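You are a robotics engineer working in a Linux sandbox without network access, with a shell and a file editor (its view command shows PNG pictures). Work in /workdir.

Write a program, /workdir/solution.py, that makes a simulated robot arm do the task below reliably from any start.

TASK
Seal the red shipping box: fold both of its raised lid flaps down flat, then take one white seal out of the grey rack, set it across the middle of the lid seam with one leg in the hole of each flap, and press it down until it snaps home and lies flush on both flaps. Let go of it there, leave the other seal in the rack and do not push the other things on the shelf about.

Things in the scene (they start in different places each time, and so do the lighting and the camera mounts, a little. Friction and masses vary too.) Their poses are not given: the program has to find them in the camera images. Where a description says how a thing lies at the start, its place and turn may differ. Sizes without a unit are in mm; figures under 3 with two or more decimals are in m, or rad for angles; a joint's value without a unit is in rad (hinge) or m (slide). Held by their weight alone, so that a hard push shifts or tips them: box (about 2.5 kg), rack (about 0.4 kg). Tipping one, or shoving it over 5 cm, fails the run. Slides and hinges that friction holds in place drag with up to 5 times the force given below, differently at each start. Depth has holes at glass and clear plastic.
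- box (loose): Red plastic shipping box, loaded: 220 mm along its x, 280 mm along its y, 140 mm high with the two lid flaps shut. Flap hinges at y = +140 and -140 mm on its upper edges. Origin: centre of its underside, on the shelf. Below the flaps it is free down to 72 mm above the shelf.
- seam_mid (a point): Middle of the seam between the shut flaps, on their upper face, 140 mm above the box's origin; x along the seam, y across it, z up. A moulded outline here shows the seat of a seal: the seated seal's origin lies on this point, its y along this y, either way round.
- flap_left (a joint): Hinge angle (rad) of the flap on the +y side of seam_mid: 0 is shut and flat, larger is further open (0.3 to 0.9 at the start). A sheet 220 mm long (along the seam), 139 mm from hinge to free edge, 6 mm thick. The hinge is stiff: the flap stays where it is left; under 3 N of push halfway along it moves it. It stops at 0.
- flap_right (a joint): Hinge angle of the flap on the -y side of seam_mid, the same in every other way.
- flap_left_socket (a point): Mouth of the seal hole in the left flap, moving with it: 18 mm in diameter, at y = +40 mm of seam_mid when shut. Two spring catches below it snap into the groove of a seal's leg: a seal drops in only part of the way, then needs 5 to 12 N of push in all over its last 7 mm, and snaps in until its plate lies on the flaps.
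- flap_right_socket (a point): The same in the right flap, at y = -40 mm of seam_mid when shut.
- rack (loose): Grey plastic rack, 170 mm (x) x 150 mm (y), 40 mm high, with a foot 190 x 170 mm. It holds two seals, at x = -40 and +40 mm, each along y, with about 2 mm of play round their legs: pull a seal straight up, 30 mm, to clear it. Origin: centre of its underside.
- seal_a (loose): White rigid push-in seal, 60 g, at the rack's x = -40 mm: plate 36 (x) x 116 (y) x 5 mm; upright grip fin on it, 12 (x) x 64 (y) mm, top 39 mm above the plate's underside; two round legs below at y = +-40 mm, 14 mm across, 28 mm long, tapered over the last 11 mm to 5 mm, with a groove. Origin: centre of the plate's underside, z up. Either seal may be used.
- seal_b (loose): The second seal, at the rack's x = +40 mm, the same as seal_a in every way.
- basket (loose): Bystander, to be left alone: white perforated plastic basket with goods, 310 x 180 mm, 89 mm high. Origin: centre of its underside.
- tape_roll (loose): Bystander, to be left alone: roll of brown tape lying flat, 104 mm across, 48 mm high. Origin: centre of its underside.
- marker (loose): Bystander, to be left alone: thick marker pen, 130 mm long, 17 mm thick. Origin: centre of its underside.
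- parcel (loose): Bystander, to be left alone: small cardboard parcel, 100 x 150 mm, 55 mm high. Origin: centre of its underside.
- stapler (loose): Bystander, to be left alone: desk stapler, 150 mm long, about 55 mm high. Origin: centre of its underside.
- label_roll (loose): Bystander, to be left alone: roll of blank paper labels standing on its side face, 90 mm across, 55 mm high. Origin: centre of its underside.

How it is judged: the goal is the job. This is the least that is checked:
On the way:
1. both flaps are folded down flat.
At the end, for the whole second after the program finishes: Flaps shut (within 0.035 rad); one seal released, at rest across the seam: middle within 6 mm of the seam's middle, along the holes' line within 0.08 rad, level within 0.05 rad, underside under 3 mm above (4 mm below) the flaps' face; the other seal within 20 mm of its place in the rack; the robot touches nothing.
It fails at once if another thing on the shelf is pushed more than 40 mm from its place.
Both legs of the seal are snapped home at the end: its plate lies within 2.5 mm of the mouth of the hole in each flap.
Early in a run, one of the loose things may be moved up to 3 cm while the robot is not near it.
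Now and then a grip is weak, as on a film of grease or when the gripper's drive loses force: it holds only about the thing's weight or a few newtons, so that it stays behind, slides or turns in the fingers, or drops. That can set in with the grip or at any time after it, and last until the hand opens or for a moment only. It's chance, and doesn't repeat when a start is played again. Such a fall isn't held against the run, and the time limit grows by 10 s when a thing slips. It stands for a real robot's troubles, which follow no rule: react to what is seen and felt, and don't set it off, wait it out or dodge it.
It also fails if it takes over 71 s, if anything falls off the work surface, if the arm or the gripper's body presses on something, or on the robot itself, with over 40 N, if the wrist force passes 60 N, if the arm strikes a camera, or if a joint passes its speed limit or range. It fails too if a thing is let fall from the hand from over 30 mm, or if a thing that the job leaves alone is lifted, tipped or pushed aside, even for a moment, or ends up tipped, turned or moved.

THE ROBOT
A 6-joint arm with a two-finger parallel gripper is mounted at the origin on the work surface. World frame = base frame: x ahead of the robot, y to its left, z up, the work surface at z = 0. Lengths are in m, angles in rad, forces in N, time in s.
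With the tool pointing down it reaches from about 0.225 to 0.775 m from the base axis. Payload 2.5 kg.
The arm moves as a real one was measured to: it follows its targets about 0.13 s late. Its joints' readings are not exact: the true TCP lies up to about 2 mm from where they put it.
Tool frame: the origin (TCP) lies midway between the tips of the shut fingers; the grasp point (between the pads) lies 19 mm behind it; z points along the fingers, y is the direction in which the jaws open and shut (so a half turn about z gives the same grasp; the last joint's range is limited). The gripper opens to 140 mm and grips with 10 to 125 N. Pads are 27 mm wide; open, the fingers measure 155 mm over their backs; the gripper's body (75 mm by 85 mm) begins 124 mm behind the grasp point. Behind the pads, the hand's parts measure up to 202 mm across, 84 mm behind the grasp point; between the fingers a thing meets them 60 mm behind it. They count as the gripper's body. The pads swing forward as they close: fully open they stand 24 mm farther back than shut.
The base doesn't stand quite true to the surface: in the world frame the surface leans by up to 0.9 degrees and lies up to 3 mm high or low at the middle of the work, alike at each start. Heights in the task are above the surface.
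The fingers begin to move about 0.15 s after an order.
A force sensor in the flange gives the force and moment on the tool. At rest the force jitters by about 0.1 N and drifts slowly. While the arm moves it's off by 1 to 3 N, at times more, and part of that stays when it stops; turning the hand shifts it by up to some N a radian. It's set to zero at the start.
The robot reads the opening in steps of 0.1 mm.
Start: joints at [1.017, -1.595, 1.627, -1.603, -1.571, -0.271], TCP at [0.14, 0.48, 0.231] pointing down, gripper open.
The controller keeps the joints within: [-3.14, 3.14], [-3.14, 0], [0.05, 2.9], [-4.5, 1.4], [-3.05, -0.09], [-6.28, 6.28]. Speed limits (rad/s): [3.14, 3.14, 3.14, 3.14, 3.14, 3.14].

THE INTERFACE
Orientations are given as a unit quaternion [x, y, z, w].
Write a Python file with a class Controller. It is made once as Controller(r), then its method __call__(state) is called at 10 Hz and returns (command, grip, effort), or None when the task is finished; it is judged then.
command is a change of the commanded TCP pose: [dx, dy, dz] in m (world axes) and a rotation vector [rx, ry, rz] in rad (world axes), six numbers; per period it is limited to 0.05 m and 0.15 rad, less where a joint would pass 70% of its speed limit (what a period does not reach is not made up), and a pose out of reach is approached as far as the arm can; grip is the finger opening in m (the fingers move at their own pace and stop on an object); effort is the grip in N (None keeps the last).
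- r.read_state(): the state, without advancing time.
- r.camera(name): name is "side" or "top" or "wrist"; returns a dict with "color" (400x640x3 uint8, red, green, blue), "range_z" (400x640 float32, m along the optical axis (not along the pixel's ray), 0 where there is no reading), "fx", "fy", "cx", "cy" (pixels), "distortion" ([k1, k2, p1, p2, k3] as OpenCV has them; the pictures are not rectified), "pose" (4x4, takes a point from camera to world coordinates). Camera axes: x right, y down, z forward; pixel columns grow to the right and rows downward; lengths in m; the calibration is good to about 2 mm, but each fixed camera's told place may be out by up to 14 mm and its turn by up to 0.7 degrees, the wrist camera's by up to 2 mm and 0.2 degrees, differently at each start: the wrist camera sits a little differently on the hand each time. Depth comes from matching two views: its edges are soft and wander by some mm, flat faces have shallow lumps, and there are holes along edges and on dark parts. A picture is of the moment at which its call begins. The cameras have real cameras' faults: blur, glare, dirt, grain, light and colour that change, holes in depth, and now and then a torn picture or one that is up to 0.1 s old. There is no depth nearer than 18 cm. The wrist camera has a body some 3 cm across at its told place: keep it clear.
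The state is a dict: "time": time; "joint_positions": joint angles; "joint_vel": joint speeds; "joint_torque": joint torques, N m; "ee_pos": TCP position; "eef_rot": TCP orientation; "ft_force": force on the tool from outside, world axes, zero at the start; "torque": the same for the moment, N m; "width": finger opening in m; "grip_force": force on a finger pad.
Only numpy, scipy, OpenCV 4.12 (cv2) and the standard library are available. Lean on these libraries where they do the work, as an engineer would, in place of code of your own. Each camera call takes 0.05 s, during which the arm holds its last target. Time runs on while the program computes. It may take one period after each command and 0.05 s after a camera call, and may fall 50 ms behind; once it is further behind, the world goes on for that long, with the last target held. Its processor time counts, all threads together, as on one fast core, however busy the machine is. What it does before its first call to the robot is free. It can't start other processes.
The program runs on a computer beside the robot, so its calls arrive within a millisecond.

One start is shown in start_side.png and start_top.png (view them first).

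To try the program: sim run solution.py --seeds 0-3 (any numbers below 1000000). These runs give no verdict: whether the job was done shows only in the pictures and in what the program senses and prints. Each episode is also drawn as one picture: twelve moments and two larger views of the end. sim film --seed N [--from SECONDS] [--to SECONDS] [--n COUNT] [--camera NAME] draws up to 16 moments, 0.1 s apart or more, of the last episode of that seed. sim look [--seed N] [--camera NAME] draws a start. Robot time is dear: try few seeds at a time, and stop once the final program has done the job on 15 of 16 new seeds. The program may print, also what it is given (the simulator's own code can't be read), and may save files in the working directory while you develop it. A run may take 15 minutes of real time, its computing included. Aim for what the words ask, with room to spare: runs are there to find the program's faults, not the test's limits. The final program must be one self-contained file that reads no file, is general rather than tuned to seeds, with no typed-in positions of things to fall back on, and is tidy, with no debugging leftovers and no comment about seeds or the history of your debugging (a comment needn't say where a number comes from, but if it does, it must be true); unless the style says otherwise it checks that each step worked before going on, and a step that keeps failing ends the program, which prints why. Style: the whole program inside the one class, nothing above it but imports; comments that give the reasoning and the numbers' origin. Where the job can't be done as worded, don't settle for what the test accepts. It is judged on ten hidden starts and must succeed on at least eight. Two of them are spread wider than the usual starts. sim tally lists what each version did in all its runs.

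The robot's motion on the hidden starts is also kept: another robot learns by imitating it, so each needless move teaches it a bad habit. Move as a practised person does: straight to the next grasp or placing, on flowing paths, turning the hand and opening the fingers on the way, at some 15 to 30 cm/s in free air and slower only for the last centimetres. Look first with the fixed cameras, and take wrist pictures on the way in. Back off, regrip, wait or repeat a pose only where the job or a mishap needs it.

View /workdir/start_side.png

View /workdir/start_top.png

```bash
cd /workdir; ls -la; sim --help; sim run --help; sim look --help; sim film --help; nproc; python3 -c "import numpy,scipy,cv2;print(numpy.__version__,scipy.__version__,cv2.__version__)"; python3 -c "import matplotlib"
```

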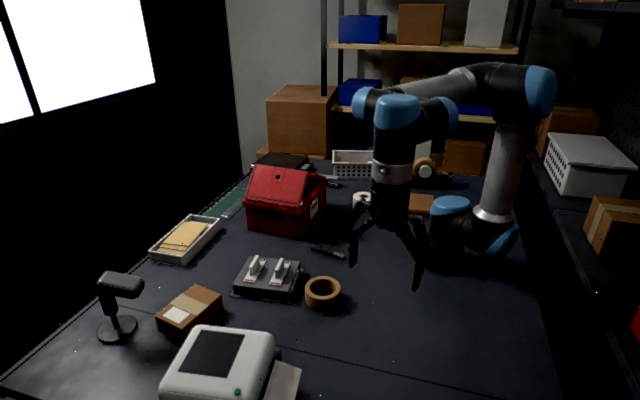

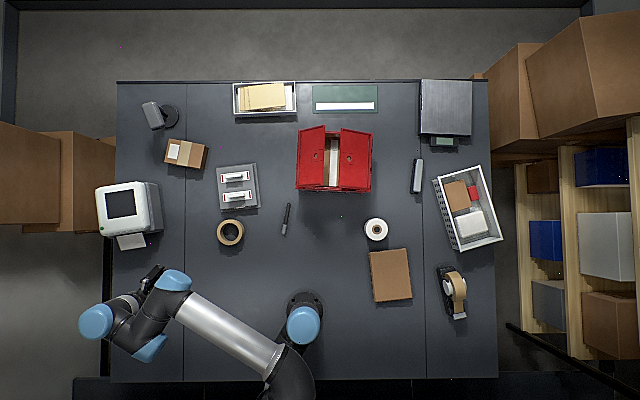

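```text
total 612
drwxr-xr-x  3 agent agent   4096 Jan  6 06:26 .
drwxr-xr-x 23 root  root    4096 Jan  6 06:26 ..
drwxr-xr-x  2 agent agent   4096 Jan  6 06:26 pics
-rw-r--r--  1 agent agent 217497 Jan  1  1970 start_side.png
-rw-r--r--  1 agent agent 390494 Jan  1  1970 start_top.png
usage: sim [-h] {run,look,film,tally} ...

positional arguments:
  {run,look,film,tally}

options:
  -h, --help            show this help message and exit
usage: sim run [-h] [--seeds SEEDS] [--film] program

positional arguments:
  program

options:
  -h, --help     show this help message and exit
  --seeds SEEDS
  --film
usage: sim look [-h] [--seed SEED] [--camera CAMERA]

options:
  -h, --help       show this help message and exit
  --seed SEED
  --camera CAMERA
usage: sim film [-h] [--seed SEED] [--from START] [--to STOP] [--n N]
                [--camera CAMERA]

options:
  -h, --help       show this help message and exit
  --seed SEED
  --from START
  --to STOP
  --n N
  --camera CAMERA
4
2.3.5 1.16.1 4.12.0
Traceback (most recent call last):
  File "<string>", line 1, in <module>
    import matplotlib
ModuleNotFoundError: No module named 'matplotlib'
```

```bash
cd /workdir; mkdir -p data; cat > cap.py <<'E'
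import numpy as np, pickle, time, os
class Controller:
    def __init__(s,r): s.r=r
    def __call__(s,st):
        d={n:s.r.camera(n) for n in ('top','side','wrist')}
        d['top2']=s.r.camera('top')
        d['st']=st
        k=len([f for f in os.listdir('/workdir/data') if f.startswith('s')])
        tag='%d'%(abs(d['top']['pose'][0,3]*1e7))
        pickle.dump(d,open('/workdir/data/s_%s.pkl'%tag,'wb'))
        print(tag,st)
        for n in ('top','side','wrist'): print(n,{k:v for k,v in d[n].items() if k not in('color','range_z')})
        return None
E
time sim run cap.py --seeds 0-0; ls -la data pics; sim tally
```

```text
seed 0: ran (1.5 s)
  peaks (forces smoothed over 0.04 s; joint_speed as a share of its limit): {'wrist_N': 0.02, 'joint_speed': 0.0}
  printed:
    3653167 {'time': 0.0, 'joint_positions': array([ 1.016688, -1.5945  ,  1.627212, -1.6035  , -1.5708  , -0.27132 ]), 'joint_vel': array([ 7.67711429e-04, -3.21283945e-04, -1.28378194e-03, -6.18949244e-04,
           -1.17580899e-03,  3.38446512e-05]), 'joint_torque': array([ 2.56761046e-01, -2.27299410e+01, -2.36876242e+01, -2.65154726e+00,
            9.86854116e-03,  1.06109475e-02]), 'ee_pos': array([0.13952246, 0.48014353, 0.23119296]), 'eef_rot': array([ 7.99698164e-01,  6.00402237e-01, -3.20885714e-06,  3.22648773e-06]), 'ft_force': array([0., 0., 0.]), 'torque': array([-3.89479293e-05, -5.48009808e-04,  3.31496832e-04]), 'grip_force': 0.0, 'width': 0.14006}
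    top {'fx': 345.50555555555553, 'fy': 345.50555555555553, 'cx': 319.5, 'cy': 199.5, 'distortion': array([-0.,  0.,  0.,  0.,  0.]), 'pose': array([[-0.01305926, -0.99745827,  0.07004616,  0.36531671],
           [-0.99991098,  0.01283552, -0.00364337, -0.07373128],
           [ 0.00273503, -0.0700875 , -0.9975371 ,  1.4421867 ],
           [ 0.        ,  0.        ,  0.        ,  1.        ]])}
    side {'fx': 390.29, 'fy': 389.74, 'cx': 325.39, 'cy': 200.27, 'distortion': array([-0.05142,  0.05872, -0.00047,  0.00085, -0.01933]), 'pose': array([[-0.9484891 , -0.15334031,  0.27722766,  0.05760127],
           [-0.31650255,  0.42010889, -0.85049083,  1.1386888 ],
           [ 0.01394873, -0.89442454, -0.44700131,  0.76845738],
           [ 0.        ,  0.        ,  0.        ,  1.        ]])}
    wrist {'fx': 347.25, 'fy': 350.02, 'cx': 319.5, 'cy': 199.5, 'distortion': array([-0.19559,  0.02   ,  0.     ,  0.     ,  0.     ]), 'pose': array([[ 9.60359111e-01, -2.70278931e-01, -6.82618275e-02,
             1.55167448e-01],
           [-2.78764909e-01, -9.30495203e-01, -2.37631654e-01,
             5.61998575e-01],
           [ 7.09526567e-04,  2.47240727e-01, -9.68953827e-01,
             4.56464134e-01],
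           [ 0.00000000e+00,  0.00000000e+00,  0.00000000e+00,
             1.00000000e+00]])}
1 run
data:
total 7012
drwxr-xr-x 2 agent agent    4096 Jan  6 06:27 .
drwxr-xr-x 4 agent agent    4096 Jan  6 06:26 ..
-rw-r--r-- 1 agent agent 7170388 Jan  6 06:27 s_3653167.pkl

pics:
total 8
drwxr-xr-x 2 agent agent 4096 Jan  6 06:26 .
drwxr-xr-x 4 agent agent 4096 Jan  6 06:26 ..
version 1, cap.py: 1 runs, on seeds 0; peak wrist force 0 N, highest fall 0 mm, largest shift of a thing to be left alone 0 mm
The program as it stands hasn't run.

real	0m17.364s
user	0m0.074s
sys	0m0.037s
```

```bash
cd /workdir; time sim run cap.py --seeds 1-7 | grep -E "seed|^    [0-9]" | cut -c1-40; cat > view.py <<'E'
import pickle,glob,cv2,numpy as np,os
fs=sorted(glob.glob('data/s_*.pkl'),key=os.path.getmtime)
ims=[pickle.load(open(f,'rb'))['top']['color'][50:350,80:540,::-1] for f in fs]
print(fs)
cv2.imwrite('pics/tops.png',np.vstack([np.hstack(ims[i:i+3]+[ims[0]*0]*(3-len(ims[i:i+3]))) for i in range(0,len(ims),3)]))
d=pickle.load(open('data/s_3653167.pkl','rb'))
def dv(c,a,b): return cv2.applyColorMap(np.uint8(np.clip((c['range_z']-a)/(b-a),0,1)*255),cv2.COLORMAP_TURBO)
cv2.imwrite('pics/d.png',np.vstack([np.hstack([d[n]['color'][...,::-1],dv(d[n],a,b)]) for n,a,b in (('top',1.15,1.5),('side',.6,1.8),('wrist',.1,.6))]))
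E
python3 view.py
```

View /workdir/pics/tops.png

View /workdir/pics/d.png

```text
seed 1: ran (1.5 s)
    3377926 {'time': 0.0, 'joint_positio
seed 2: ran (1.5 s)
    3561137 {'time': 0.0, 'joint_positio
seed 3: ran (1.5 s)
    3682185 {'time': 0.0, 'joint_positio
seed 4: ran (1.5 s)
    3404900 {'time': 0.0, 'joint_positio
seed 5: ran (1.5 s)
    3519850 {'time': 0.0, 'joint_positio
seed 6: ran (1.5 s)
    3755440 {'time': 0.0, 'joint_positio
seed 7: ran (1.5 s)
    3326959 {'time': 0.0, 'joint_positio
['data/s_3653167.pkl', 'data/s_3682185.pkl', 'data/s_3561137.pkl', 'data/s_3377926.pkl', 'data/s_3404900.pkl', 'data/s_3326959.pkl', 'data/s_3755440.pkl', 'data/s_3519850.pkl']

real	0m36.031s
user	0m0.079s
sys	0m0.020s
```

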